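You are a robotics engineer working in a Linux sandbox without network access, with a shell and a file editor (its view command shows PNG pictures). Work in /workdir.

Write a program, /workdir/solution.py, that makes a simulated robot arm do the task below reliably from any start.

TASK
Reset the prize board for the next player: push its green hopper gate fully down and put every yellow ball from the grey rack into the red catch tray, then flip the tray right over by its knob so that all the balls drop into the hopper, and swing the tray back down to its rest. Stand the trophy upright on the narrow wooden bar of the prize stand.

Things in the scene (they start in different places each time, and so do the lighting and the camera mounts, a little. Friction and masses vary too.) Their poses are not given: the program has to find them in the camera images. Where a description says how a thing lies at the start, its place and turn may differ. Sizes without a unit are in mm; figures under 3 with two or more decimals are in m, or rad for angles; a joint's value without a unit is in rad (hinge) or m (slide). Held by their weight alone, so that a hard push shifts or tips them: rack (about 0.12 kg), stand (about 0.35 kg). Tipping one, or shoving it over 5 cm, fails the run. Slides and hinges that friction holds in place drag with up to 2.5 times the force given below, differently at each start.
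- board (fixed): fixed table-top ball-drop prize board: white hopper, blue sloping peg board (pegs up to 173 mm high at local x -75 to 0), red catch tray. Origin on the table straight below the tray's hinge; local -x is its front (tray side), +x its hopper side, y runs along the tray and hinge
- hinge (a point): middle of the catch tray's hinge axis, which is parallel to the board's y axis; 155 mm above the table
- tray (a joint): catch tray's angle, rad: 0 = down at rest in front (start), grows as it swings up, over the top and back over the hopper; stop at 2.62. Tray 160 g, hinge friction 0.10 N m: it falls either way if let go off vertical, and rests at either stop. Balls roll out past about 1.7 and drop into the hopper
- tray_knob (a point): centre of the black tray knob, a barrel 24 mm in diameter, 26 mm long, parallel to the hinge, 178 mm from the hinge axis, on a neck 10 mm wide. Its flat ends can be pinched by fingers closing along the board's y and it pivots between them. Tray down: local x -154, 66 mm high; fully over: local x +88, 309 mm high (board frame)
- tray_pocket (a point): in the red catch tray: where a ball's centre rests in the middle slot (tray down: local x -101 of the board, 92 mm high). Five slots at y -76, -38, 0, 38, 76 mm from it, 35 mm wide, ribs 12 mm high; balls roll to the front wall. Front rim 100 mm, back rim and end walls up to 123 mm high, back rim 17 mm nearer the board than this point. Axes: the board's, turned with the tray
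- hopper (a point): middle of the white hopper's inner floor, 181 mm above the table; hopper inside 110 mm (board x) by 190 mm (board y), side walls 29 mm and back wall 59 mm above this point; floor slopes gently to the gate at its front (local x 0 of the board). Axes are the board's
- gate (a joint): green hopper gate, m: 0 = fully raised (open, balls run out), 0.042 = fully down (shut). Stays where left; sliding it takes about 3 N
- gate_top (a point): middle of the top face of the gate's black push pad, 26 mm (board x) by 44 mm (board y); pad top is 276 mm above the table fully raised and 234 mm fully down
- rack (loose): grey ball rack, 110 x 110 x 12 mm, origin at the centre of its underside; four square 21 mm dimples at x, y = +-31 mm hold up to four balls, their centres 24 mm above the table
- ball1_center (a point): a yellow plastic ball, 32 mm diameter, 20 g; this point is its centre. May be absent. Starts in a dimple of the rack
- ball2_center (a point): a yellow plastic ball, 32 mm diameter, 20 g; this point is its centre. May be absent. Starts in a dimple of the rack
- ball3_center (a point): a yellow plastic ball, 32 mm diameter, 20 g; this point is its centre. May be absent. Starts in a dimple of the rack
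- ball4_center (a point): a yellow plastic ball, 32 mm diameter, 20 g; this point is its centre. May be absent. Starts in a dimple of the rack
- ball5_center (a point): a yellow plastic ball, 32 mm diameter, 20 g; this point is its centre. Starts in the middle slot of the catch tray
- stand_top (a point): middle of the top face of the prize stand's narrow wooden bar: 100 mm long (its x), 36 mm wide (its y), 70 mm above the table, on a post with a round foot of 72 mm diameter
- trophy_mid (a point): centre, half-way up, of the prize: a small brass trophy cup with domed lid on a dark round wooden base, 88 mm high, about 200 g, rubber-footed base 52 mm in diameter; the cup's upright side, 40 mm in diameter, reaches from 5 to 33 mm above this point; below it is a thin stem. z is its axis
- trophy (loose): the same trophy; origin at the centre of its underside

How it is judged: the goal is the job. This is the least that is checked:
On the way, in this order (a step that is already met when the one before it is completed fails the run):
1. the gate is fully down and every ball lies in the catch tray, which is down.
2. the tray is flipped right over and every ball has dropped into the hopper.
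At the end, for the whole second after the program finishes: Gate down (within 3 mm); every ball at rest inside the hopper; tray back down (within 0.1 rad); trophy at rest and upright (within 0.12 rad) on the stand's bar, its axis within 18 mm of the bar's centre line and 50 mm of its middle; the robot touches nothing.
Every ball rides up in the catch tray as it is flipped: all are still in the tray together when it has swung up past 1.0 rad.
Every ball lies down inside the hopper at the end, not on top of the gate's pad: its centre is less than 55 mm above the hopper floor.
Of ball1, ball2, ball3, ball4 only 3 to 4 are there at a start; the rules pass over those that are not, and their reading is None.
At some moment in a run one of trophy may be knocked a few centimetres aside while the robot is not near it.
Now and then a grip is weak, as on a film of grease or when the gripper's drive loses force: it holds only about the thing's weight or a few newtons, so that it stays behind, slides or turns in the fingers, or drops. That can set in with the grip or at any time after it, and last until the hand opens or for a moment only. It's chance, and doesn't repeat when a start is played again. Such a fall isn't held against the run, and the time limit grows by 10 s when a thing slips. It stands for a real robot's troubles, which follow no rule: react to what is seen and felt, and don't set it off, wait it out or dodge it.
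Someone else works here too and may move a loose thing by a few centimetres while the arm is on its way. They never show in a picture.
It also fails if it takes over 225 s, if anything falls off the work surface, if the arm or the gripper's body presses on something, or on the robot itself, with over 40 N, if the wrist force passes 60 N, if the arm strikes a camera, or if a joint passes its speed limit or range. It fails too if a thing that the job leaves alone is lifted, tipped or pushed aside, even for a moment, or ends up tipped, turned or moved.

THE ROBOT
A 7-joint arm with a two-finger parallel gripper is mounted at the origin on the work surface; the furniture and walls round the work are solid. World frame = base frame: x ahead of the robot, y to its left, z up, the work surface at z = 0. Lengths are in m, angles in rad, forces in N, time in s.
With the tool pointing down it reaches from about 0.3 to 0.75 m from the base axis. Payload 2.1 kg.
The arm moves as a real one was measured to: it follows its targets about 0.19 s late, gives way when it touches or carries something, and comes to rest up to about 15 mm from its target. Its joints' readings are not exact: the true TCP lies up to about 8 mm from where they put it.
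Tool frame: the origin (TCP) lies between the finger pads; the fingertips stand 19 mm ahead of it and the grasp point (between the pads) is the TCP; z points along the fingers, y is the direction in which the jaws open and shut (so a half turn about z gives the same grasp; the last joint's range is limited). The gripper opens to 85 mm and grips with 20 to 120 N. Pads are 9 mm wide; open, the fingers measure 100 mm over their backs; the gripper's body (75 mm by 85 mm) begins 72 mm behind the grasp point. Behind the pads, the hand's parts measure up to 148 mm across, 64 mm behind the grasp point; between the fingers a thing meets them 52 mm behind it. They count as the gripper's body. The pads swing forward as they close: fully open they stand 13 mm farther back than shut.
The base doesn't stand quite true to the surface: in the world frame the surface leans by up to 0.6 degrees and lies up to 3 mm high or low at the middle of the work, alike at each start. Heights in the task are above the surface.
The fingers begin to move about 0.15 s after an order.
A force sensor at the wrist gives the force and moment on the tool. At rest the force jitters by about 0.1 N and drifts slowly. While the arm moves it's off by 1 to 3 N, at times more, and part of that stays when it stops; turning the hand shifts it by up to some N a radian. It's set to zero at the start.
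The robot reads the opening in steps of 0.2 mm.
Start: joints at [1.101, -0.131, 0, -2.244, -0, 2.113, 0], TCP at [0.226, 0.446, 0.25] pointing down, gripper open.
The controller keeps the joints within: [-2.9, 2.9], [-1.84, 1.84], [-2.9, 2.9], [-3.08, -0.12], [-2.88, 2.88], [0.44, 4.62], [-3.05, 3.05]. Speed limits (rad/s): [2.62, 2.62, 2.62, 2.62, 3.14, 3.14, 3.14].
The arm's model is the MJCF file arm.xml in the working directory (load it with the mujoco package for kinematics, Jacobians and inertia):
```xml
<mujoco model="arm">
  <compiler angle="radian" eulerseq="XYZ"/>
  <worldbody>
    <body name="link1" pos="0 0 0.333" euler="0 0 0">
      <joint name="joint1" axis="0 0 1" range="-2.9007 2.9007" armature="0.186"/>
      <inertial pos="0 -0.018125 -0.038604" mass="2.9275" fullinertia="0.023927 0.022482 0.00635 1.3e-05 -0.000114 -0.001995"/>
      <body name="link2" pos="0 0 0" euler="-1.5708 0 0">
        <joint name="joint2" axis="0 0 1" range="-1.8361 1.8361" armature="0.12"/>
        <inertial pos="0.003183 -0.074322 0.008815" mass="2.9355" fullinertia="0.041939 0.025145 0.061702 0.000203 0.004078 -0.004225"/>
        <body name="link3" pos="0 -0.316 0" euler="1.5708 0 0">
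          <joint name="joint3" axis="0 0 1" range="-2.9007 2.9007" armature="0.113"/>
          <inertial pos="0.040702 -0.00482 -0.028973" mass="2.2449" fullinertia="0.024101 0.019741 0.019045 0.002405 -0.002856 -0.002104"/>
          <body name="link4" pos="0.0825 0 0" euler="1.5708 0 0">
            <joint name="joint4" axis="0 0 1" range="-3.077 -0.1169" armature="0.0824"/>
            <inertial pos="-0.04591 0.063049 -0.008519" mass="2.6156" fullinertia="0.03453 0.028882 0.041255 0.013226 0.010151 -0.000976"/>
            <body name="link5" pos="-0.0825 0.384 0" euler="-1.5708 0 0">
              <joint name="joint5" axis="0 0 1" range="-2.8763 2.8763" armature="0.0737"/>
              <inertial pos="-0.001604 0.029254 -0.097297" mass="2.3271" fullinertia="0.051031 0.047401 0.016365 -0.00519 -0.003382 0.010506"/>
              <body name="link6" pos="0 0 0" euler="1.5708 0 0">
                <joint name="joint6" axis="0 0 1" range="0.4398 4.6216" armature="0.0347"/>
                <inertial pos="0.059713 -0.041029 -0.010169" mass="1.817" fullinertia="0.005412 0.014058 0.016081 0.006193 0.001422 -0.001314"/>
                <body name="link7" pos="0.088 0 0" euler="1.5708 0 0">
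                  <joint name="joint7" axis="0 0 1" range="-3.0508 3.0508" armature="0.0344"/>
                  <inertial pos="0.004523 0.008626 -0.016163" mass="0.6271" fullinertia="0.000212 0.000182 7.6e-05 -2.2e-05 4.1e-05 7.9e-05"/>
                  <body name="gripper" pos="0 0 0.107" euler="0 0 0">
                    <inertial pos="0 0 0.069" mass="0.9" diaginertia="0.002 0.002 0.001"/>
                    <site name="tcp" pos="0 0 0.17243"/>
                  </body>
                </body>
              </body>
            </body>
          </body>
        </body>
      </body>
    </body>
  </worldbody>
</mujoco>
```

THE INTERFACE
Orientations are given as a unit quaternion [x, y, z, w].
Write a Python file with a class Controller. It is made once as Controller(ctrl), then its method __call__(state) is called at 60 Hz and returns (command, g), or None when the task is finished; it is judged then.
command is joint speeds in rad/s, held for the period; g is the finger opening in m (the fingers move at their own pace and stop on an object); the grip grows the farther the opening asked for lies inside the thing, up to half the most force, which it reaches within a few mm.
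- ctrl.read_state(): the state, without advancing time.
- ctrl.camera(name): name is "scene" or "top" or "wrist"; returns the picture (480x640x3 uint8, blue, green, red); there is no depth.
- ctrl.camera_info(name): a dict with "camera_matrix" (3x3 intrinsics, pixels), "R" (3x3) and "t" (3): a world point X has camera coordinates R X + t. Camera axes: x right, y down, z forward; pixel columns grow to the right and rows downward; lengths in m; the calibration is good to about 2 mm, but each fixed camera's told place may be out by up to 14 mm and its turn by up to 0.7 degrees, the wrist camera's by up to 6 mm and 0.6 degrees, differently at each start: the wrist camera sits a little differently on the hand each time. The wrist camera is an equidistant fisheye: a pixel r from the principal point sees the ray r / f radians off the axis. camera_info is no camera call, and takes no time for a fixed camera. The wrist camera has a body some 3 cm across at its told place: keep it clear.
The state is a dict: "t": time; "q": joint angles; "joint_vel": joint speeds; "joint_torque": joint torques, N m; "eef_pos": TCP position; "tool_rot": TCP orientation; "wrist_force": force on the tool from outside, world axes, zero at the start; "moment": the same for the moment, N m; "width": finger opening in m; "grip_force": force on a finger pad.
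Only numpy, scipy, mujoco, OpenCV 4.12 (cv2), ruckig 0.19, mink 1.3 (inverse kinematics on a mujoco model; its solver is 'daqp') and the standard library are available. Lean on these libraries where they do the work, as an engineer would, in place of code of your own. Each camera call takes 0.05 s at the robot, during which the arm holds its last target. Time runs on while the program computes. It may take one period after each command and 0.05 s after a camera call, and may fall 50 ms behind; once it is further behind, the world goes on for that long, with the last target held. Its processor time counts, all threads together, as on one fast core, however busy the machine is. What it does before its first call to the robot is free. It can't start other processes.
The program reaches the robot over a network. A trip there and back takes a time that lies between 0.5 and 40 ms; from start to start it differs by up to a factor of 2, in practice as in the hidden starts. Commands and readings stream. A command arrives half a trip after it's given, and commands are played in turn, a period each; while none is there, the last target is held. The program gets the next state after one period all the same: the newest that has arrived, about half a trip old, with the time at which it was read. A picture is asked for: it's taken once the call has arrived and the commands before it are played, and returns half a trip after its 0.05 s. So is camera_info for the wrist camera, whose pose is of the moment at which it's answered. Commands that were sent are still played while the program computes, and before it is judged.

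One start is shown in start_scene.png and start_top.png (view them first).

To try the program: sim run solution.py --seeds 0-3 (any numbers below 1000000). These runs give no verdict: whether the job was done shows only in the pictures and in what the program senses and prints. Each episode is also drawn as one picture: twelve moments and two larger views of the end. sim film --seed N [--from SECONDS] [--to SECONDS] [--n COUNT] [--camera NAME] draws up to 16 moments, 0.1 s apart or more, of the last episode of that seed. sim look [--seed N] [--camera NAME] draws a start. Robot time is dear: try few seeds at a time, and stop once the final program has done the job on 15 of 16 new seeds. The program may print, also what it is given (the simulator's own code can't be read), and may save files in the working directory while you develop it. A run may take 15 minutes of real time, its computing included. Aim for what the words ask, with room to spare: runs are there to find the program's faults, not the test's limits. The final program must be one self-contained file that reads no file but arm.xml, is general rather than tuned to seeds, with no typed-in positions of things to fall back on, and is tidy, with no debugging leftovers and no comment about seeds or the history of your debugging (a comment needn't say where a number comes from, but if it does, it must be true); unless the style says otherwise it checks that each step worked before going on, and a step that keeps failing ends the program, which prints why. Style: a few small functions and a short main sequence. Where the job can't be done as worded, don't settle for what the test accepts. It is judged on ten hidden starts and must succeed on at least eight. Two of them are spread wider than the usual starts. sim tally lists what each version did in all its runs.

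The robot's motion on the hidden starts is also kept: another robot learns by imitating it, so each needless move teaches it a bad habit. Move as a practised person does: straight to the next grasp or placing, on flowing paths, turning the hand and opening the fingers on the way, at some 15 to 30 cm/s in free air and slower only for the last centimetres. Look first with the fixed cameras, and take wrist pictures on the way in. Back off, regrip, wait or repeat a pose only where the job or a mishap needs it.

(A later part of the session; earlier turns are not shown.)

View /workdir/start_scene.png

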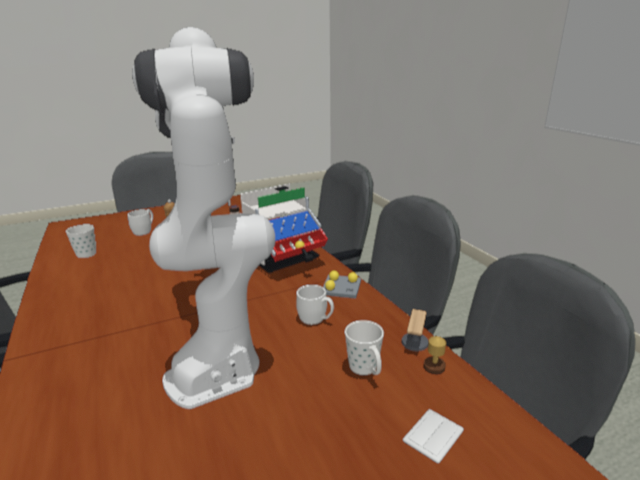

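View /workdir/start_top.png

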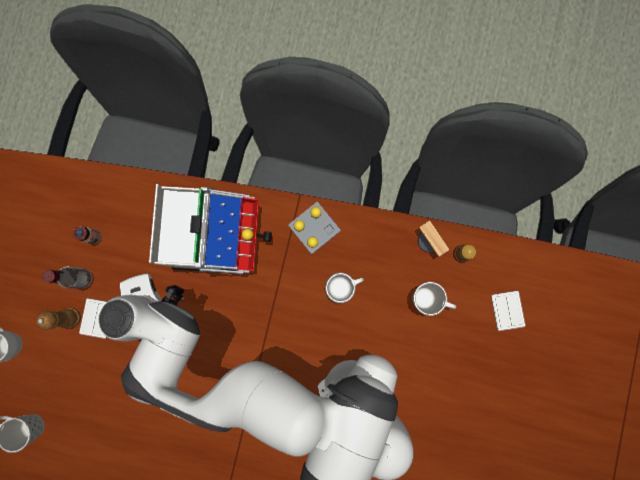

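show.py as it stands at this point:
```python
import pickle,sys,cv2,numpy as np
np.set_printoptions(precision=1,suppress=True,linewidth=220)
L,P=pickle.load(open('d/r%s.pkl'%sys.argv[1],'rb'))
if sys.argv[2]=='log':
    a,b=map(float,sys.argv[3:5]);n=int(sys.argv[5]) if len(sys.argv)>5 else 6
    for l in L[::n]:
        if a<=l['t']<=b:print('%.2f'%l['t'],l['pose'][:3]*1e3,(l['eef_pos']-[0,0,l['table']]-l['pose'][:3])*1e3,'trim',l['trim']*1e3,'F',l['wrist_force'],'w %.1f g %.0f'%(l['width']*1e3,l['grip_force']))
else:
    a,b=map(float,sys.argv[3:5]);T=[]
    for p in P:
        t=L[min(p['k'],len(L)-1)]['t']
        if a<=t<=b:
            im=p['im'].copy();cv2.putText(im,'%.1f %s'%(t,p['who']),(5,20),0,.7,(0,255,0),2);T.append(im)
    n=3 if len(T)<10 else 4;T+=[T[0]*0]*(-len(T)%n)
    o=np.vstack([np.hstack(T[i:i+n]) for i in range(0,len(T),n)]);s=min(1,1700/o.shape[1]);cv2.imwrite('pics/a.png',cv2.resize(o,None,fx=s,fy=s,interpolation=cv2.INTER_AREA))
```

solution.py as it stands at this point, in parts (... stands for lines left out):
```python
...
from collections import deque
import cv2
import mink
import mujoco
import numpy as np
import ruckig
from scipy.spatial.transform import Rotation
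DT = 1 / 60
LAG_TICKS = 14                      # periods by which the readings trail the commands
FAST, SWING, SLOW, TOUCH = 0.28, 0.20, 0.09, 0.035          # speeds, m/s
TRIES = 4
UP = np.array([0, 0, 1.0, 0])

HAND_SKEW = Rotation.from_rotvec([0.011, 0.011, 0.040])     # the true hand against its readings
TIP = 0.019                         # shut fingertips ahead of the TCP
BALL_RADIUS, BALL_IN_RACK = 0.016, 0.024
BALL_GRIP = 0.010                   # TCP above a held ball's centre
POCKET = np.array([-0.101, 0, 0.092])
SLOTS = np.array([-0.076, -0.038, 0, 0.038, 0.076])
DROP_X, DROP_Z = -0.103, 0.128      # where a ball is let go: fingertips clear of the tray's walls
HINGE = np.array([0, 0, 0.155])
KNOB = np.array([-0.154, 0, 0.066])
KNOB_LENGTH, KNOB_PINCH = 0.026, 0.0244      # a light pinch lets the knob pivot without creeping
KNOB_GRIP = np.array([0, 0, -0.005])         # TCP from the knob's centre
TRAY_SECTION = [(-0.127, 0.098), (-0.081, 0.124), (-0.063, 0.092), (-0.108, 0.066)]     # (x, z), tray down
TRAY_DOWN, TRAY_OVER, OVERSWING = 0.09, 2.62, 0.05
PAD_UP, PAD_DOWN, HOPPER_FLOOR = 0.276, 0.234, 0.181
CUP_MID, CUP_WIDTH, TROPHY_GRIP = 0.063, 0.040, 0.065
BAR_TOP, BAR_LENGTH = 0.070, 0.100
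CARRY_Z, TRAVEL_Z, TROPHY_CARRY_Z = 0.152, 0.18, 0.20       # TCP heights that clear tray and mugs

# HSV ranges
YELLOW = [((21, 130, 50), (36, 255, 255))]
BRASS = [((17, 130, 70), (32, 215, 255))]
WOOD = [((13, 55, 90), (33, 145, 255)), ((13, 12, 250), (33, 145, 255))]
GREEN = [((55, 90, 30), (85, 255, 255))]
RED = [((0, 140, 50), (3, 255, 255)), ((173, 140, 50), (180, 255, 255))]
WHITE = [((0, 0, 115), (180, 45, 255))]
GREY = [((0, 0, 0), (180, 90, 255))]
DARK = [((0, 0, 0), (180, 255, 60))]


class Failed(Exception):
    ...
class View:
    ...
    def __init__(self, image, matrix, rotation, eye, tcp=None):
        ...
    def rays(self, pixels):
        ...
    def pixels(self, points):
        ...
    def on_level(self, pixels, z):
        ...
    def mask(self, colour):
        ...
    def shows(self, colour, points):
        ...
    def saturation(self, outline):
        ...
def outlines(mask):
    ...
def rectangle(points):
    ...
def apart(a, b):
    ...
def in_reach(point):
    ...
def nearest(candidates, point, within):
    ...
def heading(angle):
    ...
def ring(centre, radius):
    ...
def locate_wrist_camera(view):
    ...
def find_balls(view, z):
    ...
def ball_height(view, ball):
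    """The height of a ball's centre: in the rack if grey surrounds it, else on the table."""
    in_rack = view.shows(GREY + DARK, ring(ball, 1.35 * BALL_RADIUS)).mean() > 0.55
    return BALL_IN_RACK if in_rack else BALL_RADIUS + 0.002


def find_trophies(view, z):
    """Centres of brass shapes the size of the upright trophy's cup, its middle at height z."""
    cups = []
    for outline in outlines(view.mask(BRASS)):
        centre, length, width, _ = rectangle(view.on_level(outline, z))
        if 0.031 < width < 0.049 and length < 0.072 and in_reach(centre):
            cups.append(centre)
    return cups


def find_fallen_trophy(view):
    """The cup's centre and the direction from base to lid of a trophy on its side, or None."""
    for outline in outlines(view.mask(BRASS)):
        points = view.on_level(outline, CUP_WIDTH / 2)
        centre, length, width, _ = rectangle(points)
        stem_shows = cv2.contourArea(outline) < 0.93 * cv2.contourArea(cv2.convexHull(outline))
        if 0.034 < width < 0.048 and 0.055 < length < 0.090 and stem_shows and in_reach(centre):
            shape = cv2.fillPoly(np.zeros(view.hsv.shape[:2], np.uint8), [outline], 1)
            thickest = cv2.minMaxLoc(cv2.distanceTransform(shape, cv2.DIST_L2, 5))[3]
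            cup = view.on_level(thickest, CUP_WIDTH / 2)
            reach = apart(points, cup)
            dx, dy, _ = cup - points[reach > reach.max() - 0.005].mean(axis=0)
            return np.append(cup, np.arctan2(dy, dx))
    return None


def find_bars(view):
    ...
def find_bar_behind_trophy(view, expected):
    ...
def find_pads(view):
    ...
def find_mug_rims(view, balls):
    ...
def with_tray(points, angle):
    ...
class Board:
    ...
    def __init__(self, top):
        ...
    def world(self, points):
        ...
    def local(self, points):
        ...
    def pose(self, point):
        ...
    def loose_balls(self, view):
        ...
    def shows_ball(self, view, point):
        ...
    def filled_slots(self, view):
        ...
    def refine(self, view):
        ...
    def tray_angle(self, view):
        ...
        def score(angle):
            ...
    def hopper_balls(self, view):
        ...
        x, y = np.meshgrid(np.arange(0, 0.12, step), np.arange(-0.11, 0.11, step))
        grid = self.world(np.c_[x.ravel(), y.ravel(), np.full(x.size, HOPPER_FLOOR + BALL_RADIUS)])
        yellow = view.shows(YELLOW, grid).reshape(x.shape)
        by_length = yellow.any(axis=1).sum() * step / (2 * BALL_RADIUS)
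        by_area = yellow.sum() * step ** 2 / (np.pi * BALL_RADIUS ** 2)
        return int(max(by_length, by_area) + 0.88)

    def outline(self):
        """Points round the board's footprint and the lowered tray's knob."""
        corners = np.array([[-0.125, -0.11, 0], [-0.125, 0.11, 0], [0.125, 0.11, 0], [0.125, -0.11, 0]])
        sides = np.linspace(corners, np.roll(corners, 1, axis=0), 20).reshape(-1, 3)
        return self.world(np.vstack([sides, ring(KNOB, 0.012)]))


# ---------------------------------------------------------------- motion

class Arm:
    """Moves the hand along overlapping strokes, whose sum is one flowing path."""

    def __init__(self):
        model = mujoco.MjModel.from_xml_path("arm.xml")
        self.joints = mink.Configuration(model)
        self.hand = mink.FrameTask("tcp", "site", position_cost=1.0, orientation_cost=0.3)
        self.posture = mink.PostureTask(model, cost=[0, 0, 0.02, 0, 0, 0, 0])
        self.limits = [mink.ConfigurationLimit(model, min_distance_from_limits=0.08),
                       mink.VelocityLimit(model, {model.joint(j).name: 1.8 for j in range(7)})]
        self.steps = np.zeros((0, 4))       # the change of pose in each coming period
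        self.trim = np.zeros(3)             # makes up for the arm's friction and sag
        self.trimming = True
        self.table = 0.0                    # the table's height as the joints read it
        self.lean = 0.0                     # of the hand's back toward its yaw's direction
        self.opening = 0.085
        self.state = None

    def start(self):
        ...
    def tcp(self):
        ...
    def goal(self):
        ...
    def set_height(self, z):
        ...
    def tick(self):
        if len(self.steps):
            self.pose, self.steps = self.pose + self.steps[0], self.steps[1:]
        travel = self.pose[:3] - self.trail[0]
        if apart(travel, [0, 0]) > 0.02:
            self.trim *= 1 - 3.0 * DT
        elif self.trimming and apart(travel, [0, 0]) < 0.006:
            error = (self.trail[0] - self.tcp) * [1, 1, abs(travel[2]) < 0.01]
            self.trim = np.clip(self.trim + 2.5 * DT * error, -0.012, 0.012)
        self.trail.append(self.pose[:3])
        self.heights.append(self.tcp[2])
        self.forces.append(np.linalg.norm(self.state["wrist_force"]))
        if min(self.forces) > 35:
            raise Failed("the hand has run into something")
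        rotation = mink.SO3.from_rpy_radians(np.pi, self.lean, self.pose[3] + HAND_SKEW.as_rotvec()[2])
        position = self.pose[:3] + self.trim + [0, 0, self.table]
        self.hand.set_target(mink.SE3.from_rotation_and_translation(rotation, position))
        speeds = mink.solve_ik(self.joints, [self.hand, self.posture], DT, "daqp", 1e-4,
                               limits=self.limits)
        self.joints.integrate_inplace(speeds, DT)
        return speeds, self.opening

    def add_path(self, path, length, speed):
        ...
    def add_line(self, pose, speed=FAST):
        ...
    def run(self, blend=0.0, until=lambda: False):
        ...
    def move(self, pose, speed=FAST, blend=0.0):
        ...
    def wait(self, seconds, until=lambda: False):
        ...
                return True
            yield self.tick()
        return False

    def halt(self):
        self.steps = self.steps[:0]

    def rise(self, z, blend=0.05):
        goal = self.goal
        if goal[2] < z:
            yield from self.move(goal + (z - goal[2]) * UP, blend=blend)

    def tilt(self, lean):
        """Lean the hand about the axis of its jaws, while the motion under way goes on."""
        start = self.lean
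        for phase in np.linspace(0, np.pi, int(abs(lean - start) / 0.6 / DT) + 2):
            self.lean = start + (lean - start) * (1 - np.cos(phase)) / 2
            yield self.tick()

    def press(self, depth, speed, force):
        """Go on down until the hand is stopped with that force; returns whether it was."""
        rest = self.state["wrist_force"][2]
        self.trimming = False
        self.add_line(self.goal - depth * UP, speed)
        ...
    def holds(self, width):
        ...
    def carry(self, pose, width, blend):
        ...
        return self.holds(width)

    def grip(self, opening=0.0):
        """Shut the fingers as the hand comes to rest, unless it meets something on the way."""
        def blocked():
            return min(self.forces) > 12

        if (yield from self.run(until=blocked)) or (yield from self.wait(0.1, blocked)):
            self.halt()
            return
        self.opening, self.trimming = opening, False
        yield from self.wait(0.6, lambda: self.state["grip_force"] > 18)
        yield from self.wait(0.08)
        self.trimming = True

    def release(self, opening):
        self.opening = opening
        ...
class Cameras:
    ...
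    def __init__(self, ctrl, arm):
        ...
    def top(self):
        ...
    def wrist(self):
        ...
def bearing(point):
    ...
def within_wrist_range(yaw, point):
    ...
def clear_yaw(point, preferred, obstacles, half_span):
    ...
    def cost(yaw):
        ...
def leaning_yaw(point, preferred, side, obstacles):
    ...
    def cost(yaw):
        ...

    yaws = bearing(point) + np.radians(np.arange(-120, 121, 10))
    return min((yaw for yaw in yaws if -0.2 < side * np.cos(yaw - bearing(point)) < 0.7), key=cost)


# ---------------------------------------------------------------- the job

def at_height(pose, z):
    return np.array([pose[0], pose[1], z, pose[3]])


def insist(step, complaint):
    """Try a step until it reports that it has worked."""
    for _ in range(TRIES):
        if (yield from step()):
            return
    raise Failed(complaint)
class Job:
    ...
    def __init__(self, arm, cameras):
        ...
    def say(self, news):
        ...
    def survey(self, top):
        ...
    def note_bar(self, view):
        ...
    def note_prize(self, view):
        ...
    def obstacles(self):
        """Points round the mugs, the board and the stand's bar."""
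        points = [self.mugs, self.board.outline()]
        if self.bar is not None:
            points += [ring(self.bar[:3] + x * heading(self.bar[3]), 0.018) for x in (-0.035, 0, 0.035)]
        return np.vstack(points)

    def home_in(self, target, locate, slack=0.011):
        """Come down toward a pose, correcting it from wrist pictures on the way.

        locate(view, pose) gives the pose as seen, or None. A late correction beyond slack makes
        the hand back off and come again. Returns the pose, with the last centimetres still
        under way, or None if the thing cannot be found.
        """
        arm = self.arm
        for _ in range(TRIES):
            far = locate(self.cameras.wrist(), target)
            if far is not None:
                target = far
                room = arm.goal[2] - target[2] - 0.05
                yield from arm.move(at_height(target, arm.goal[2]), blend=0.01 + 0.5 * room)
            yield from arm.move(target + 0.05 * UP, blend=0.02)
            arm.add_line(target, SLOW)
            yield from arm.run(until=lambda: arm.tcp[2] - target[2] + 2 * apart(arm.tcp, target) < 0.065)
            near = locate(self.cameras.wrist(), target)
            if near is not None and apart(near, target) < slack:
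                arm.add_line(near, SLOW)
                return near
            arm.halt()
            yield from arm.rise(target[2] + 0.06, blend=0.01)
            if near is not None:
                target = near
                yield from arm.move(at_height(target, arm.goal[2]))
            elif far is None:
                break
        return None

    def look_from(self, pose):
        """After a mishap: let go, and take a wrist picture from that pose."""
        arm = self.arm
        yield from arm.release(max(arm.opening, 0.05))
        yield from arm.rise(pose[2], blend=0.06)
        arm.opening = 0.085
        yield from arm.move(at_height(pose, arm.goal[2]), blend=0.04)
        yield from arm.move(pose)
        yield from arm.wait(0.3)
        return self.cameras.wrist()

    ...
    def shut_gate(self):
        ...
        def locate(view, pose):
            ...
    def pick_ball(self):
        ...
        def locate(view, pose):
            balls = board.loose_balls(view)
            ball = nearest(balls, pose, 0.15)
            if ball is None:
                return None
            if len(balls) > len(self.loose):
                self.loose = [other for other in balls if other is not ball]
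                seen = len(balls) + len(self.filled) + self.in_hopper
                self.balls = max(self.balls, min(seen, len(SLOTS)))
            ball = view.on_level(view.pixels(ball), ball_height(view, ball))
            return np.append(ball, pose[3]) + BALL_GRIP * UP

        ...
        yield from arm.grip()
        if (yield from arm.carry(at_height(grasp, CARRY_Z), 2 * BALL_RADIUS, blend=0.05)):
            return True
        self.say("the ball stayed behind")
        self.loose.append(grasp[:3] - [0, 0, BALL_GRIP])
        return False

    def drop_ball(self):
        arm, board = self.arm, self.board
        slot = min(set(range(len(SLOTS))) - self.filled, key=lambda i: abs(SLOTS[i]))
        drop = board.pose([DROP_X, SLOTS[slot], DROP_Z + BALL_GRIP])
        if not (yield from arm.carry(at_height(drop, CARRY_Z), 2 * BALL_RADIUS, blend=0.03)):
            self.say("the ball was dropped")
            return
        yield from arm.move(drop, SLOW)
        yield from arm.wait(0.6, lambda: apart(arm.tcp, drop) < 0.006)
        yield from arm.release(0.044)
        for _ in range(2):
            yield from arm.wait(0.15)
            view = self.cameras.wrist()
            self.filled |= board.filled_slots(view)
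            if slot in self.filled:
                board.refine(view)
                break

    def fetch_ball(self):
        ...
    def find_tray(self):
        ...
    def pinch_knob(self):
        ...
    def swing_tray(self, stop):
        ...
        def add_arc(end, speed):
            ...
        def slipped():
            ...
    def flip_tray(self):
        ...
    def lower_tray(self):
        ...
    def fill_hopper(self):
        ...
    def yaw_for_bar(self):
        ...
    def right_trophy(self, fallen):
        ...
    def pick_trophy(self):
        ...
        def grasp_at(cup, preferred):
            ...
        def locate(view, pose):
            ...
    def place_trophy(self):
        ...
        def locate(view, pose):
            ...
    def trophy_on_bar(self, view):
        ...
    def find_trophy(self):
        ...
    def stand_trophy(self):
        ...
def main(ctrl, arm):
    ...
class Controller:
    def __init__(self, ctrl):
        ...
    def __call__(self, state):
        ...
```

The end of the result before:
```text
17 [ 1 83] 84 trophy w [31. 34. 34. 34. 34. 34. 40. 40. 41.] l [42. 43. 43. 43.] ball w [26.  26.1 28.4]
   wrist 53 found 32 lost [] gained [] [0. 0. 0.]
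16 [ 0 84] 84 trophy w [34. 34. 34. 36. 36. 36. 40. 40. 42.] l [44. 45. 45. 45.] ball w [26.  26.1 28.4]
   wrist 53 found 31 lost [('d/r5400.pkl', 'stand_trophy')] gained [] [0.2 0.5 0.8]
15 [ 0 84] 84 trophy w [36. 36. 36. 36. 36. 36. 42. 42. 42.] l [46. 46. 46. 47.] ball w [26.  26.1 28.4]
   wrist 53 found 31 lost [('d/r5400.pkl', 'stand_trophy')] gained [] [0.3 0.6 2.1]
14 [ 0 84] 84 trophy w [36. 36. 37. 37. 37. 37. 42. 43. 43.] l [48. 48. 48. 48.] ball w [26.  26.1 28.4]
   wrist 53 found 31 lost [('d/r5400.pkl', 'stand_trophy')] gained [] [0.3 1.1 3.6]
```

```bash
cd /workdir && cp solution.py v2.py && python - <<'E'
s=open('solution.py').read()
def rep(a,b):
    global s
    assert s.count(a)==1,a
    s=s.replace(a,b)
rep('''BRASS = [((17, 130, 70), (32, 215, 255))]
''','''BRASS = [((17, 130, 70), (32, 215, 255))]
SMALL_BRASS = [((15, 130, 70), (32, 215, 255))]     # from afar its hue blurs into the table's
''')
rep('''    cups = []
    for outline in outlines(view.mask(BRASS)):''','''    cups = []
    for outline in outlines(view.mask(BRASS if view.fisheye else SMALL_BRASS)):''')
rep('''    def outline(self):
''','''    def lean_under(self, ball):
        """How far the hand must lean away from the board to reach a ball under knob or tray."""
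        x, y, z = self.local(ball)
        if x > RIM[0]:
            return 0.0
        for lean in np.arange(0, MOST_LEAN, 0.05):
            knob_gap, rim_gap = (np.array([KNOB, RIM]) - [x, y, z]) @ [np.cos(lean), 0, np.sin(lean)]
            if (knob_gap > 0.036 or abs(y) > 0.08) and (rim_gap > 0.048 or abs(y) > 0.17):
                return -lean
        return -MOST_LEAN

    def outline(self):
''')
rep('''KNOB_LENGTH, KNOB_PINCH''','''RIM = np.array([-0.127, 0, 0.100])           # the lowered tray's front edge
MOST_LEAN = 0.6                     # of the hand at the rack: keeps the wrist camera above the mugs
KNOB_LENGTH, KNOB_PINCH''') if 0 else None
rep('''HINGE = np.array([0, 0, 0.155])
''','''RIM = np.array([-0.127, 0, 0.100])  # the lowered tray's front edge
MOST_LEAN = 0.6                     # of the hand at the rack; more would bring its camera too low
HINGE = np.array([0, 0, 0.155])
''')
rep('''        self.opening = 0.085
        self.state = None''','''        self.leans = []                     # the lean in each coming period
        self.opening = 0.085
        self.state = None''')
rep('''        travel = self.pose[:3] - self.trail[0]
''','''        if self.leans:
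            self.lean = self.leans.pop(0)
        travel = self.pose[:3] - self.trail[0]
''')
rep('''    def rise(self, z, blend=0.05):
        goal = self.goal
        if goal[2] < z:
            yield from self.move(goal + (z - goal[2]) * UP, blend=blend)

    def tilt(self, lean):
        """Lean the hand about the axis of its jaws, while the motion under way goes on."""
        start = self.lean
        for phase in np.linspace(0, np.pi, int(abs(lean - start) / 0.6 / DT) + 2):
            self.lean = start + (lean - start) * (1 - np.cos(phase)) / 2
            yield self.tick()
''','''    def rise(self, z, blend=0.05, lean=0.0):
        if self.goal[2] < z:
            yield from self.move(at_height(self.goal, z, lean), blend=blend)

    def add_tilt(self, lean):
        """Lay a turn about the axis of the jaws over the motion under way."""
        phases = np.linspace(0, np.pi, int(abs(lean - self.lean) / 0.6 / DT) + 2)
        self.leans = list(self.lean + (lean - self.lean) * (1 - np.cos(phases)) / 2)

    def tilt(self, lean):
        self.add_tilt(lean)
        while self.leans:
            yield self.tick()
''')
rep('''def at_height(pose, z):
    return np.array([pose[0], pose[1], z, pose[3]])


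''','')
rep('''class Arm:
''','''def at_height(pose, z, lean=0.0):
    """The pose moved to height z along the axis of a hand with that lean."""
    return pose + (z - pose[2]) * (UP + np.tan(lean) * np.append(heading(pose[3]), 0))


class Arm:
''')
rep('''        if (yield from self.run(until=blocked)) or (yield from self.wait(0.1, blocked)):
            self.halt()
            return
''','''        if (yield from self.run(until=blocked)) or (yield from self.wait(0.1, blocked)):
            self.halt()
            return
        yield from self.wait(0.4, lambda: apart(self.tcp, self.pose) < 0.004)
''')
a=s.index('    def home_in');b=s.index('    def look_from')
s=s[:a]+'''    def home_in(self, target, locate, slack=0.011, lean=0.0):
        """Come down the hand's axis toward a pose, correcting it from wrist pictures on the way.

        locate(view, pose) gives the pose as seen, or None. A late correction beyond slack makes
        the hand back off and come again. Returns the pose, with the last centimetres still
        under way, or None if the thing cannot be found.
        """
        arm = self.arm

        def above(z):
            return at_height(target, z, lean)

        def close():
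            return arm.tcp[2] - target[2] + 2 * apart(arm.tcp, above(arm.tcp[2])) < 0.065

        for _ in range(TRIES):
            far = locate(self.cameras.wrist(), target)
            if far is not None:
                target = far
                room = arm.goal[2] - target[2] - 0.05
                yield from arm.move(above(arm.goal[2]), blend=0.01 + 0.5 * room)
            yield from arm.move(above(target[2] + 0.05), blend=0.02)
            arm.add_line(target, SLOW)
            yield from arm.run(until=close)
            near = locate(self.cameras.wrist(), target)
            if near is not None and apart(near, target) < slack:
                arm.add_line(near, SLOW)
                return near
            arm.halt()
            yield from arm.rise(target[2] + 0.06, 0.01, lean)
            if near is not None:
                target = near
                yield from arm.move(above(arm.goal[2]))
            elif far is None:
                break
        return None

'''+s[b:]
rep('''        yield from arm.rise(pose[2], blend=0.06)
        arm.opening = 0.085
''','''        yield from arm.rise(pose[2], blend=0.06)
        arm.opening = 0.085
        arm.add_tilt(0.0)
''')
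a=s.index('            ball = view.on_level(view.pixels(ball), ball_height');b=s.index('    def drop_ball')
s=s[:a]+'''            return grasp_at(view.on_level(view.pixels(ball), ball_height(view, ball)))

        def grasp_at(centre):
            return at_height(np.append(centre, yaw), centre[2] + BALL_GRIP, lean)

        self.loose.sort(key=lambda ball: apart(ball, arm.goal))
        chosen = self.loose.pop(0)
        obstacles = [self.obstacles()] + ([] if self.trophy is None else [ring(self.trophy, 0.02)])
        lean = board.lean_under(chosen)
        yaw = board.yaw if lean else clear_yaw(chosen, board.yaw, np.vstack(obstacles), 0.074)
        arm.opening, arm.trimming = 0.052, True
        yield from arm.rise(CARRY_Z - 0.02, 0.03, arm.lean)
        arm.add_tilt(lean)
        yield from arm.move(at_height(grasp_at(chosen), CARRY_Z, lean), blend=0.04)
        grasp = yield from self.home_in(grasp_at(chosen), locate, lean=lean)
        if grasp is None:
            return False
        yield from arm.grip()
        if (yield from arm.carry(at_height(grasp, CARRY_Z, lean), 2 * BALL_RADIUS, blend=0.05)):
            arm.add_tilt(0.0)
            return True
        self.say("the ball stayed behind")
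        self.loose.append(at_height(grasp, grasp[2] - BALL_GRIP, lean)[:3])
        return False

'''+s[b:]
open('solution.py','w').write(s)
E
grep -n "at_height(" solution.py | wc -l; cat solution.py tail.py > dev.py; sim run dev.py --seeds 134,220,203,206
```

```text
16
seed 134: ran (39.84 s)
  peaks (forces smoothed over 0.04 s; joint_speed as a share of its limit): {'wrist_N': 15.24, 'joint_speed': 0.54}; upsets: ['trophy knocked at 13.6 s']
  printed:
       1.7 shut_gate h=71 [ 9.4 16.5 -0. ]
    3.8 s: gate shut
    10.2 s: 2 balls in the tray
       10.8 pick_ball h=102 [7.2 8.9 0. ]
    14.7 s: 3 balls in the tray
    19.3 s: 4 balls in the tray
    24.2 s: 5 balls in the tray
    29.9 s: tray flipped over
    34.2 s: tray down, 5 of 5 balls in the hopper
       36.0 pick_trophy h=115 None
       36.8 pick_trophy h=58 None
    37.1 s: the trophy was missed or has slipped
    stopped at 38.4 s: the trophy is not to be seen on the table
    d/r738.pkl table 4.1
seed 220: ran (39.32 s, 0.08 s of it while the program computed)
  peaks (forces smoothed over 0.04 s; joint_speed as a share of its limit): {'wrist_N': 17.22, 'joint_speed': 0.52}; upsets: ['trophy knocked at 21.2 s']
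  printed:
    3.9 s: gate shut
    9.9 s: 2 balls in the tray
       10.6 pick_ball h=101 [2.7 7.8 0. ]
    14.4 s: 3 balls in the tray
    19.3 s: 4 balls in the tray
    25.3 s: tray flipped over
    29.6 s: tray down, 4 of 4 balls in the hopper
       31.6 pick_trophy h=116 [-7.7 -3.6  0. ]
       32.5 pick_trophy h=56 [1.1 1.7 0. ]
       35.4 place_trophy h=48 None
       35.7 place_trophy h=49 [-1.5 -5.6  0. ]
    37.9 s: trophy on the bar, done
    d/r6028.pkl table 4.1
seed 203: ran (43.56 s, 0.07 s of it while the program computed)
  peaks (forces smoothed over 0.04 s; joint_speed as a share of its limit): {'wrist_N': 15.48, 'joint_speed': 0.6}; upsets: ['trophy knocked at 20.5 s', 'trophy was moved 23 mm at 35.4 s']
  printed:
       1.5 shut_gate h=71 [  7.8 -23.5   0. ]
    3.6 s: gate shut
    9.6 s: 2 balls in the tray
    14.1 s: 3 balls in the tray
    18.8 s: 4 balls in the tray
    23.6 s: 5 balls in the tray
    29.2 s: tray flipped over
    33.6 s: tray down, 5 of 5 balls in the hopper
       35.3 pick_trophy h=114 [-7.1 -5.3  0. ]
       36.1 pick_trophy h=60 [-9.3 23.   0. ]
       37.2 pick_trophy h=56 [-1.8  0.7  0. ]
       37.5 pick_trophy h=55 [1.1 0.2 0. ]
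       39.9 place_trophy h=52 None
       40.3 place_trophy h=45 [1.3 2.1 0. ]
    42.1 s: trophy on the bar, done
    d/r1053.pkl table 3.7
seed 206: ran (48.28 s, 0.1 s of it while the program computed)
  peaks (forces smoothed over 0.04 s; joint_speed as a share of its limit): {'wrist_N': 14.94, 'joint_speed': 0.38}; upsets: ['trophy was moved 22 mm at 40.1 s']
  printed:
       1.4 shut_gate h=73 [13.7  6.3 -0. ]
    3.5 s: gate shut
    10.0 s: 2 balls in the tray
    15.8 s: 3 balls in the tray
    22.0 s: 4 balls in the tray
    28.1 s: 5 balls in the tray
    33.7 s: tray flipped over
    38.0 s: tray down, 5 of 5 balls in the hopper
       40.1 pick_trophy h=116 [ -6.3 -12.7   0. ]
       40.9 pick_trophy h=59 [-8.4 26.2  0. ]
       41.8 pick_trophy h=56 [-1.2  1.8  0. ]
       42.1 pick_trophy h=52 [ 1.  -1.2  0. ]
       44.6 place_trophy h=50 None
       44.9 place_trophy h=49 [6.5 7.1 0. ]
    46.8 s: trophy on the bar, done
    d/r3937.pkl table 3.5
seed 134 drawn, picture: /workdir/pics/film_97_134.png
seed 203 drawn, picture: /workdir/pics/film_97_203.png
seed 206 drawn, picture: /workdir/pics/film_97_206.png
seed 220 drawn, picture: /workdir/pics/film_97_220.png
4 run
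```

```bash
cd /workdir && f=$(sim film --seed 134 --from 13.4 --to 14.9 --n 12 --camera top | sed 's/picture: //'); cp $f pics/b.png; python show.py 738 log 4 10 8; python show.py 738 pics 4 11.5; python show.py 738 log 10.5 13 8
```

View /workdir/pics/b.png

View /workdir/pics/a.png

```text
4.08 [481.9 298.9 245.5] [3.  0.5 7.6] trim [ 1.8  2.4 -0. ] F [-2.6 -2.2 12.1] w -0.0 g 6
4.22 [481.9 298.9 263.4] [  3.    0.6 -10.1] trim [ 1.8  2.4 -0. ] F [-1.2 -1.   4.5] w -0.0 g 2
4.35 [482.2 294.6 271.1] [  3.1   5.2 -16.8] trim [ 1.8  2.4 -0. ] F [-0.1  0.8 -0.6] w 0.0 g 0
4.48 [483.7 276.7 266.1] [ 2.8 23.7 -7.2] trim [ 1.7  2.3 -0. ] F [0.7 0.7 0.2] w 0.0 g 0
4.62 [486.  248.6 257.3] [ 2.5 46.2  4.8] trim [ 1.1  1.5 -0. ] F [ 0.7  0.7 -0.1] w 0.0 g 0
4.75 [487.7 219.1 247. ] [ 4.  53.9 11.2] trim [ 0.7  1.  -0. ] F [ 1.6  0.6 -0.1] w 0.0 g 0
4.88 [486.9 190.7 233.9] [ 9.2 49.2 15.2] trim [ 0.5  0.7 -0. ] F [2.  1.4 0.9] w 18.4 g 0
5.02 [483.9 160.9 217. ] [14.1 47.4 19.5] trim [ 0.3  0.4 -0. ] F [0.5 1.5 0.3] w 38.4 g 0
5.15 [480.3 129.  198.5] [15.  48.8 22.7] trim [ 0.2  0.3 -0. ] F [-0.5  0.6 -0. ] w 51.9 g 0
5.28 [476.7  97.1 180. ] [12.6 47.5 23.7] trim [ 0.1  0.2 -0. ] F [-0.1  1.3  0.8] w 51.9 g 0
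5.47 [473.5  68.7 163.4] [ 7.2 23.8 15.5] trim [ 0.1  0.1 -0. ] F [ 0.2 -2.5 -0.8] w 51.9 g 0
5.61 [470.8  52.9 148. ] [ 4.7 13.5 17.5] trim [ 0.1  0.1 -0. ] F [ 0.6  0.6 -0.1] w 51.9 g 0
5.74 [469.2  59.7 128. ] [ 2.3 -9.2 25.7] trim [ 0.1  0.6 -0. ] F [-0.5 -1.7 -0. ] w 51.9 g 0
5.88 [467.9  75.2 105.3] [  0.7 -28.5  33.3] trim [ 0.1  1.  -0. ] F [ 0.7 -0.8  0.5] w 51.9 g 0
6.01 [466.9  86.9  88.1] [ -0.1 -27.4  31.7] trim [ 0.1  0.6 -0. ] F [ 0.6  1.  -0.1] w 51.9 g 0
6.14 [466.2  95.   76.1] [ -1.1 -17.3  23.3] trim [ 0.1  0.6 -0. ] F [ 1.1  1.1 -0.9] w 51.9 g 0
6.33 [465.4 101.8  65.5] [-2.1 -7.3 13.1] trim [ 0.1  0.6 -0. ] F [-0.5  1.6 -1.5] w 51.9 g 0
6.46 [463.3 108.5  51.4] [-0.  -9.4 18.8] trim [ 0.1  0.6 -0. ] F [ 0.5  0.6 -0.6] w 51.9 g 0
6.59 [462.4 115.2  40.8] [  0.7 -11.4  20.7] trim [ 0.1  0.6 -0. ] F [1.4 0.5 0.4] w 51.9 g 0
6.72 [461.9 121.5  31.5] [ -0.4 -11.4  18.7] trim [ 0.1  0.6 -0. ] F [ 0.2  0.4 -0.2] w 51.9 g 0
6.86 [461.7 123.9  28. ] [-2.2 -7.  11.2] trim [ 0.1  0.6 -0. ] F [ 0.1  0.5 -0.3] w 51.9 g 0
6.99 [461.7 123.9  28. ] [-4.5 -2.1  2.8] trim [ 1.2  0.7 -0.3] F [ 0.3  0.9 -1.2] w 51.9 g 0
7.12 [461.7 123.9  28. ] [-5.5 -0.9 -0.4] trim [ 3.   1.  -0.3] F [ 0.3  0.6 -0.4] w 51.9 g 0
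7.26 [461.7 123.9  28. ] [-4.7 -1.  -0.2] trim [ 4.7  1.3 -0.2] F [ 0.1  0.5 -0.2] w 51.9 g 0
7.39 [461.7 123.9  28. ] [-2.7 -0.9  0.8] trim [ 5.2  1.4 -0.2] F [ 0.4  0.5 -0.3] w 51.9 g 0
7.53 [461.7 123.9  28. ] [-1.2 -0.9  1.5] trim [ 5.2  1.4 -0.2] F [ 0.4  1.1 -0.2] w 46.1 g 0
7.66 [461.7 123.9  28. ] [-0.7 -0.8  1.7] trim [ 5.2  1.4 -0.2] F [ 0.5 -0.3  1.2] w 26.9 g 54
7.79 [461.7 123.6  28.5] [-0.2 -0.5  1.4] trim [ 5.3  1.6 -0.6] F [ 0.5  0.4 -0.1] w 26.4 g 59
7.92 [462.2 118.4  36.1] [-0.7  4.7 -6.2] trim [ 5.3  1.9 -1.2] F [ 0.5  0.1 -0.4] w 26.4 g 59
8.06 [463.3 104.4  56.6] [ -0.9  18.2 -26.3] trim [ 5.3  1.9 -1.2] F [-0.2  1.2 -0.7] w 26.4 g 59
8.19 [465.   84.3  86.2] [  1.6  32.2 -51.3] trim [ 3.5  1.2 -0.8] F [ 0.4  1.6 -2. ] w 26.4 g 59
8.32 [466.7  63.6 116.5] [  4.1  36.9 -63.3] trim [ 2.3  0.8 -0.5] F [ 0.1  2.2 -2.8] w 26.4 g 59
8.46 [469.2  50.6 140. ] [  6.3  26.9 -55.6] trim [ 1.6  0.5 -0.4] F [ 1.3  0.7 -1.7] w 26.4 g 59
8.59 [475.5  58.8 150.7] [  3.1  -4.  -33.8] trim [ 1.3  0.5 -0.3] F [-0.  -1.7 -1. ] w 26.4 g 59
8.72 [486.4  87.1 152. ] [ -5.1 -40.4 -12.7] trim [ 1.   0.4 -0.2] F [-0.4 -2.3  0.2] w 26.4 g 59
8.86 [499.3 121.6 152. ] [-13.9 -58.8  -2.8] trim [ 0.7  0.2 -0.2] F [ 0.2 -2.5 -0.5] w 26.4 g 59
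8.99 [512.  155.9 152. ] [-19.4 -57.9  -2.1] trim [ 0.5  0.2 -0.1] F [ 1.4 -0.3 -1.3] w 26.4 g 59
9.12 [522.4 183.6 151.7] [-23.7 -43.7   0.2] trim [ 0.3  0.1 -0.1] F [ 1.3 -0.1  0.6] w 26.4 g 59
9.26 [527.4 197.3 146.1] [-22.6 -21.2   8.7] trim [ 0.2  0.1 -0. ] F [1.  2.6 1.6] w 26.4 g 59
9.39 [528.2 199.4 138.9] [-15.9  -0.5  14. ] trim [ 0.2  0.1 -0. ] F [1.3 1.8 1.1] w 26.4 g 59
9.53 [528.2 199.4 138. ] [-10.6   0.4   8.8] trim [ 2.9 -1.  -0.5] F [ 0.6 -0.9 -0.2] w 26.4 g 59
9.66 [528.2 199.4 138. ] [-8.  -1.3  1.4] trim [ 5.9 -0.8 -1.3] F [ 0.3 -0.1 -1.2] w 26.4 g 59
9.79 [528.2 199.4 138. ] [-4.7 -1.5 -2.6] trim [ 8.  -0.3 -0.9] F [ 0.8 -0.2 -0.1] w 26.4 g 59
9.93 [528.2 199.4 138. ] [-1.3 -1.1 -3.3] trim [8.9 0.1 0.2] F [ 1.  -0.2 -0.5] w 27.9 g 34
10.52 [521.9 177.4 140.5] [10.2 22.3 -2.8] trim [6.2 0.1 1.6] F [ 0.1  0.7 -0.3] w 51.9 g 0
10.65 [512.8 146.3 144. ] [19.8 47.1 -7.1] trim [4.1 0.1 1. ] F [0.9 1.3 0.6] w 51.9 g 0
10.78 [502.8 111.9 147.9] [ 26.1  59.6 -12.3] trim [2.7 0.  0.7] F [ 0.8  1.3 -1.2] w 51.9 g 0
10.97 [496.9  88.6 148.5] [21.5 35.6 -9.3] trim [1.8 0.  0.5] F [ 0.4 -0.3  0.2] w 51.9 g 0
11.10 [498.4  83.7 135.5] [12.1 14.9  7.9] trim [1.2 0.  0.3] F [-0.7  0.2 -0.5] w 51.9 g 0
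11.23 [499.5  84.5 111.9] [ 5.7  0.9 29.6] trim [0.1 0.1 0.3] F [-0.5 -0.7  1.3] w 51.9 g 0
11.37 [499.5  84.5  90.9] [ 1.9 -0.6 37.1] trim [-1.6  0.1  0.3] F [ 0.4 -0.1  0.7] w 51.9 g 0
11.50 [499.5  84.5  76.2] [-2.5 -0.1 30.4] trim [-1.5  0.2  0.3] F [ 0.9  0.8 -0.6] w 51.9 g 0
11.69 [499.5  84.5  64.1] [-4.9 -0.2 14.6] trim [-0.1  0.2  0.3] F [ 0.5  0.5 -0.5] w 51.9 g 0
11.82 [499.2  82.   52.4] [-4.3  2.2 14.7] trim [1.5 0.3 0.3] F [ 0.4  0.6 -0.8] w 51.9 g 0
11.96 [499.1  81.1  40.7] [-3.2  3.2 18.2] trim [2.8 0.4 0.3] F [1.  0.2 0.6] w 51.9 g 0
12.09 [499.1  81.1  34.3] [-2.5  3.2 15.3] trim [ 3.8 -0.1  0.3] F [0.6 0.8 0.5] w 51.9 g 0
12.22 [499.1  81.1  34. ] [-2.9  2.9  5.6] trim [ 4.6 -1.2  0.1] F [ 0.4  0.9 -0.3] w 51.9 g 0
12.36 [499.1  81.1  34. ] [-3.4  2.  -0.2] trim [ 5.6 -1.9 -0.2] F [ 0.3 -0.3 -0.3] w 51.9 g 0
12.49 [499.1  81.1  34. ] [-2.5  1.1 -1.1] trim [ 5.6 -1.9 -0.2] F [ 0.7  0.5 -0.5] w 51.9 g 0
12.62 [499.1  81.1  34. ] [-1.1  0.7 -0.3] trim [ 5.6 -1.9 -0.2] F [ 0.7 -0.2  0.1] w 36.1 g 0
12.76 [499.1  81.1  34. ] [-0.2  0.7  0.2] trim [ 5.6 -1.9 -0.2] F [0.  0.  0.9] w 27.1 g 59
12.89 [499.1  81.1  37.3] [-0.2  0.7 -3. ] trim [ 5.7 -2.1 -0.3] F [ 0.1 -0.1  0.7] w 27.1 g 59
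```

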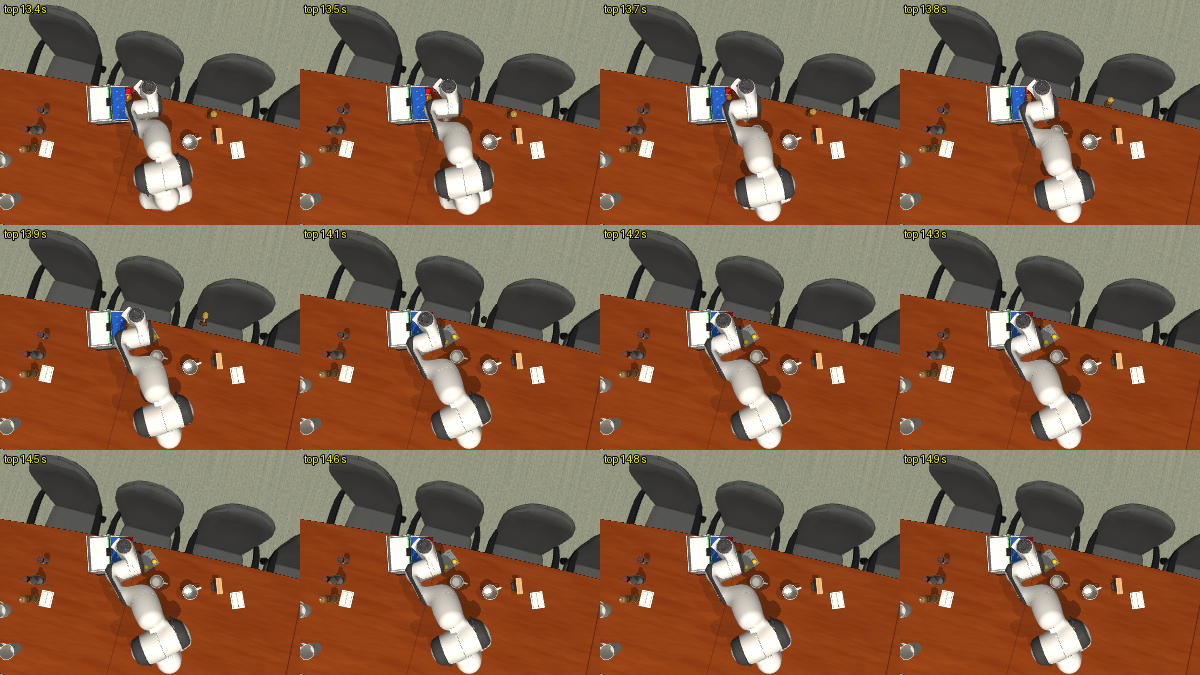

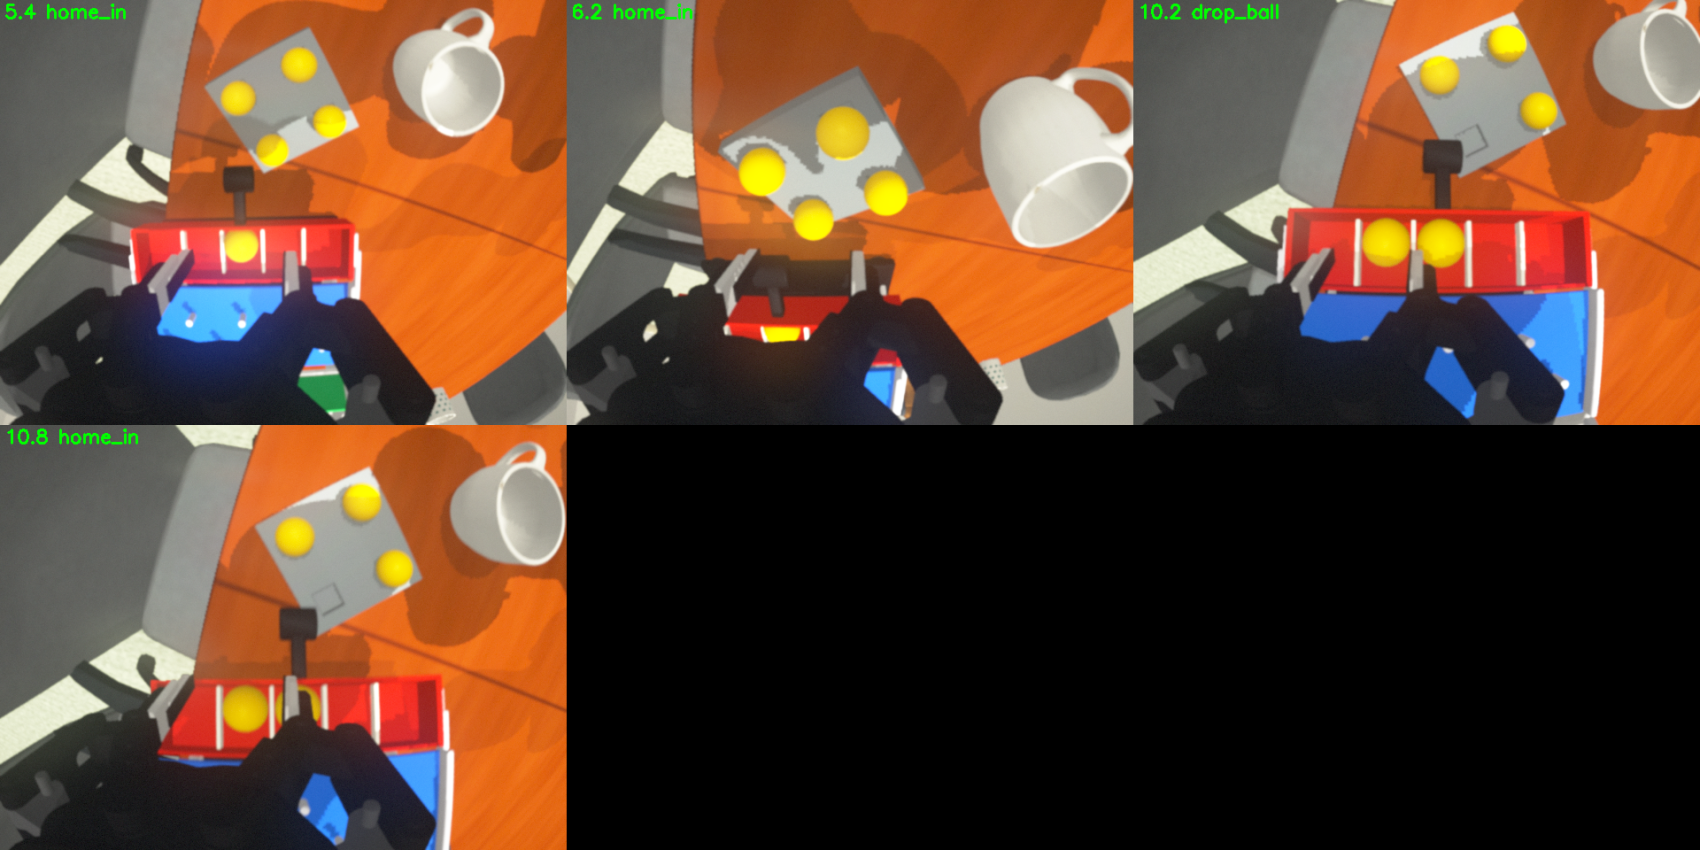

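```bash
cd /workdir && cat > bh.py <<'E'
import pickle,glob,cv2,numpy as np
from solution import *
R=[]
for f in sorted(glob.glob('d/r*.pkl')):
    L,P=pickle.load(open(f,'rb'))
    if len(P[1]['a'])==4: continue
    top=View(P[1]['im'],*P[1]['a']);b=Board(top);loose=b.loose_balls(top);mid=np.mean(loose,axis=0)
    for p in P[4:]:
        if p['who']!='home_in':continue
        v=View(p['im'],*p['a'])
        for x in b.loose_balls(v):
            if apart(x,v.tcp)>.1:continue
            old=v.shows(GREY+DARK,ring(x,1.35*BALL_RADIUS)).mean()
            r=ring(x-[0,0,.012],.020);vis=~v.shows(YELLOW,r)
            new=v.shows(GREY+DARK,r).sum()/max(vis.sum(),1)
            R.append((apart(x,mid)<.085,old,new,vis.sum(),int(f[3:-4])))
R=np.array(R,float);np.set_printoptions(precision=2,suppress=True)
a=R[R[:,0]==1];print(len(a));print(a[np.argsort(a[:,2])[:12]]);print(a[np.argsort(a[:,1])[:8]]);print(R[R[:,0]==0])
E
python bh.py
```

```text
277
[[   1.      1.      0.83   24.   9860.  ]
 [   1.      1.      0.83   24.   4411.  ]
 [   1.      0.88    0.84   19.   3306.  ]
 [   1.      1.      0.86   22.   9902.  ]
 [   1.      1.      0.86   22.   5400.  ]
 [   1.      0.88    0.86   22.   2566.  ]
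 [   1.      1.      0.87   23.   5400.  ]
 [   1.      1.      0.88   24.   6099.  ]
 [   1.      0.67    0.89   18.   3474.  ]
 [   1.      0.88    0.89   18.   5925.  ]
 [   1.      0.96    0.89   18.   6821.  ]
 [   1.      0.71    0.89   18.   2566.  ]]
[[   1.      0.29    1.     17.   1053.  ]
 [   1.      0.29    1.     17.   6028.  ]
 [   1.      0.33    1.     17.    738.  ]
 [   1.      0.54    1.     16.   1053.  ]
 [   1.      0.58    1.     17.    738.  ]
 [   1.      0.62    1.     18.    738.  ]
 [   1.      0.67    1.     16.   1053.  ]
 [   1.      0.67    0.89   18.   3474.  ]]
[[   0.      0.      0.     24.    508.  ]
 [   0.      0.      0.     19.    508.  ]
 [   0.      0.08    0.06   18.    508.  ]
 [   0.      0.      0.     17.    508.  ]
 [   0.      0.      0.     24.   5925.  ]
 [   0.      0.      0.     18.   5925.  ]]
```

```bash
cd /workdir && python - <<'E'
s=open('solution.py').read()
a='''    in_rack = view.shows(GREY + DARK, ring(ball, 1.35 * BALL_RADIUS)).mean() > 0.55
'''
assert a in s
s=s.replace(a,'''    around = ring(ball - [0, 0, BALL_IN_RACK - RACK_TOP], 0.020)
    in_rack = view.shows(GREY + DARK, around).sum() >= 0.55 * (~view.shows(YELLOW, around)).sum()
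''').replace("BALL_RADIUS, BALL_IN_RACK = 0.016, 0.024","BALL_RADIUS, BALL_IN_RACK, RACK_TOP = 0.016, 0.024, 0.012")
open('solution.py','w').write(s)
E
python -m pyflakes solution.py 2>/dev/null; sim run solution.py --seeds 220,207; sim run solution.py --seeds 300-303
```

```text
seed 220: ran (39.32 s)
  peaks (forces smoothed over 0.04 s; joint_speed as a share of its limit): {'wrist_N': 17.22, 'joint_speed': 0.52}; upsets: ['trophy knocked at 21.2 s']
  printed:
    3.9 s: gate shut
    10.0 s: 2 balls in the tray
    14.5 s: 3 balls in the tray
    19.4 s: 4 balls in the tray
    25.3 s: tray flipped over
    29.7 s: tray down, 4 of 4 balls in the hopper
    38.0 s: trophy on the bar, done
seed 207: ran (41.92 s)
  peaks (forces smoothed over 0.04 s; joint_speed as a share of its limit): {'wrist_N': 17.02, 'joint_speed': 0.37}; upsets: ['trophy was moved 16 mm at 5.8 s', 'trophy knocked at 6.6 s']
  printed:
    3.8 s: gate shut
    9.2 s: 2 balls in the tray
    13.6 s: 3 balls in the tray
    18.4 s: 4 balls in the tray
    23.4 s: 5 balls in the tray
    29.1 s: tray flipped over
    33.4 s: tray down, 5 of 5 balls in the hopper
    40.5 s: trophy on the bar, done
seed 207 drawn, picture: /workdir/pics/film_99_207.png
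seed 220 drawn, picture: /workdir/pics/film_99_220.png
2 run
seed 300: ran (1.42 s)
  peaks (forces smoothed over 0.04 s; joint_speed as a share of its limit): {'wrist_N': 0.05, 'joint_speed': 0.0}
  printed:
    stopped at 0.0 s: no ball is seen in the tray's middle slot
seed 301: ran (46.17 s)
  peaks (forces smoothed over 0.04 s; joint_speed as a share of its limit): {'wrist_N': 15.35, 'joint_speed': 0.4}; upsets: ['trophy was moved 23 mm at 5.7 s']
  printed:
    3.7 s: gate shut
    9.8 s: 2 balls in the tray
    15.5 s: 3 balls in the tray
    21.2 s: 4 balls in the tray
    27.3 s: 5 balls in the tray
    33.0 s: tray flipped over
    37.3 s: tray down, 5 of 5 balls in the hopper
    44.8 s: trophy on the bar, done
seed 302: ran (49.16 s)
  peaks (forces smoothed over 0.04 s; joint_speed as a share of its limit): {'wrist_N': 18.28, 'joint_speed': 0.38}; upsets: ['trophy was moved 35 mm at 40.5 s']
  printed:
    3.6 s: gate shut
    10.1 s: 2 balls in the tray
    15.9 s: 3 balls in the tray
    22.1 s: 4 balls in the tray
    28.4 s: 5 balls in the tray
    34.0 s: tray flipped over
    38.4 s: tray down, 5 of 5 balls in the hopper
    46.8 s: the trophy was missed or has slipped
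    stopped at 47.7 s: the trophy is not to be seen on the table
seed 303: ran (42.52 s)
  peaks (forces smoothed over 0.04 s; joint_speed as a share of its limit): {'wrist_N': 17.02, 'joint_speed': 0.35}
  printed:
    3.5 s: gate shut
    10.1 s: 2 balls in the tray
    16.6 s: 3 balls in the tray
    22.9 s: 4 balls in the tray
    28.8 s: tray flipped over
    33.2 s: tray down, 4 of 4 balls in the hopper
    41.2 s: trophy on the bar, done
seed 301 drawn, picture: /workdir/pics/film_103_301.png
seed 302 drawn, picture: /workdir/pics/film_103_302.png
seed 303 drawn, picture: /workdir/pics/film_103_303.png
4 run
```

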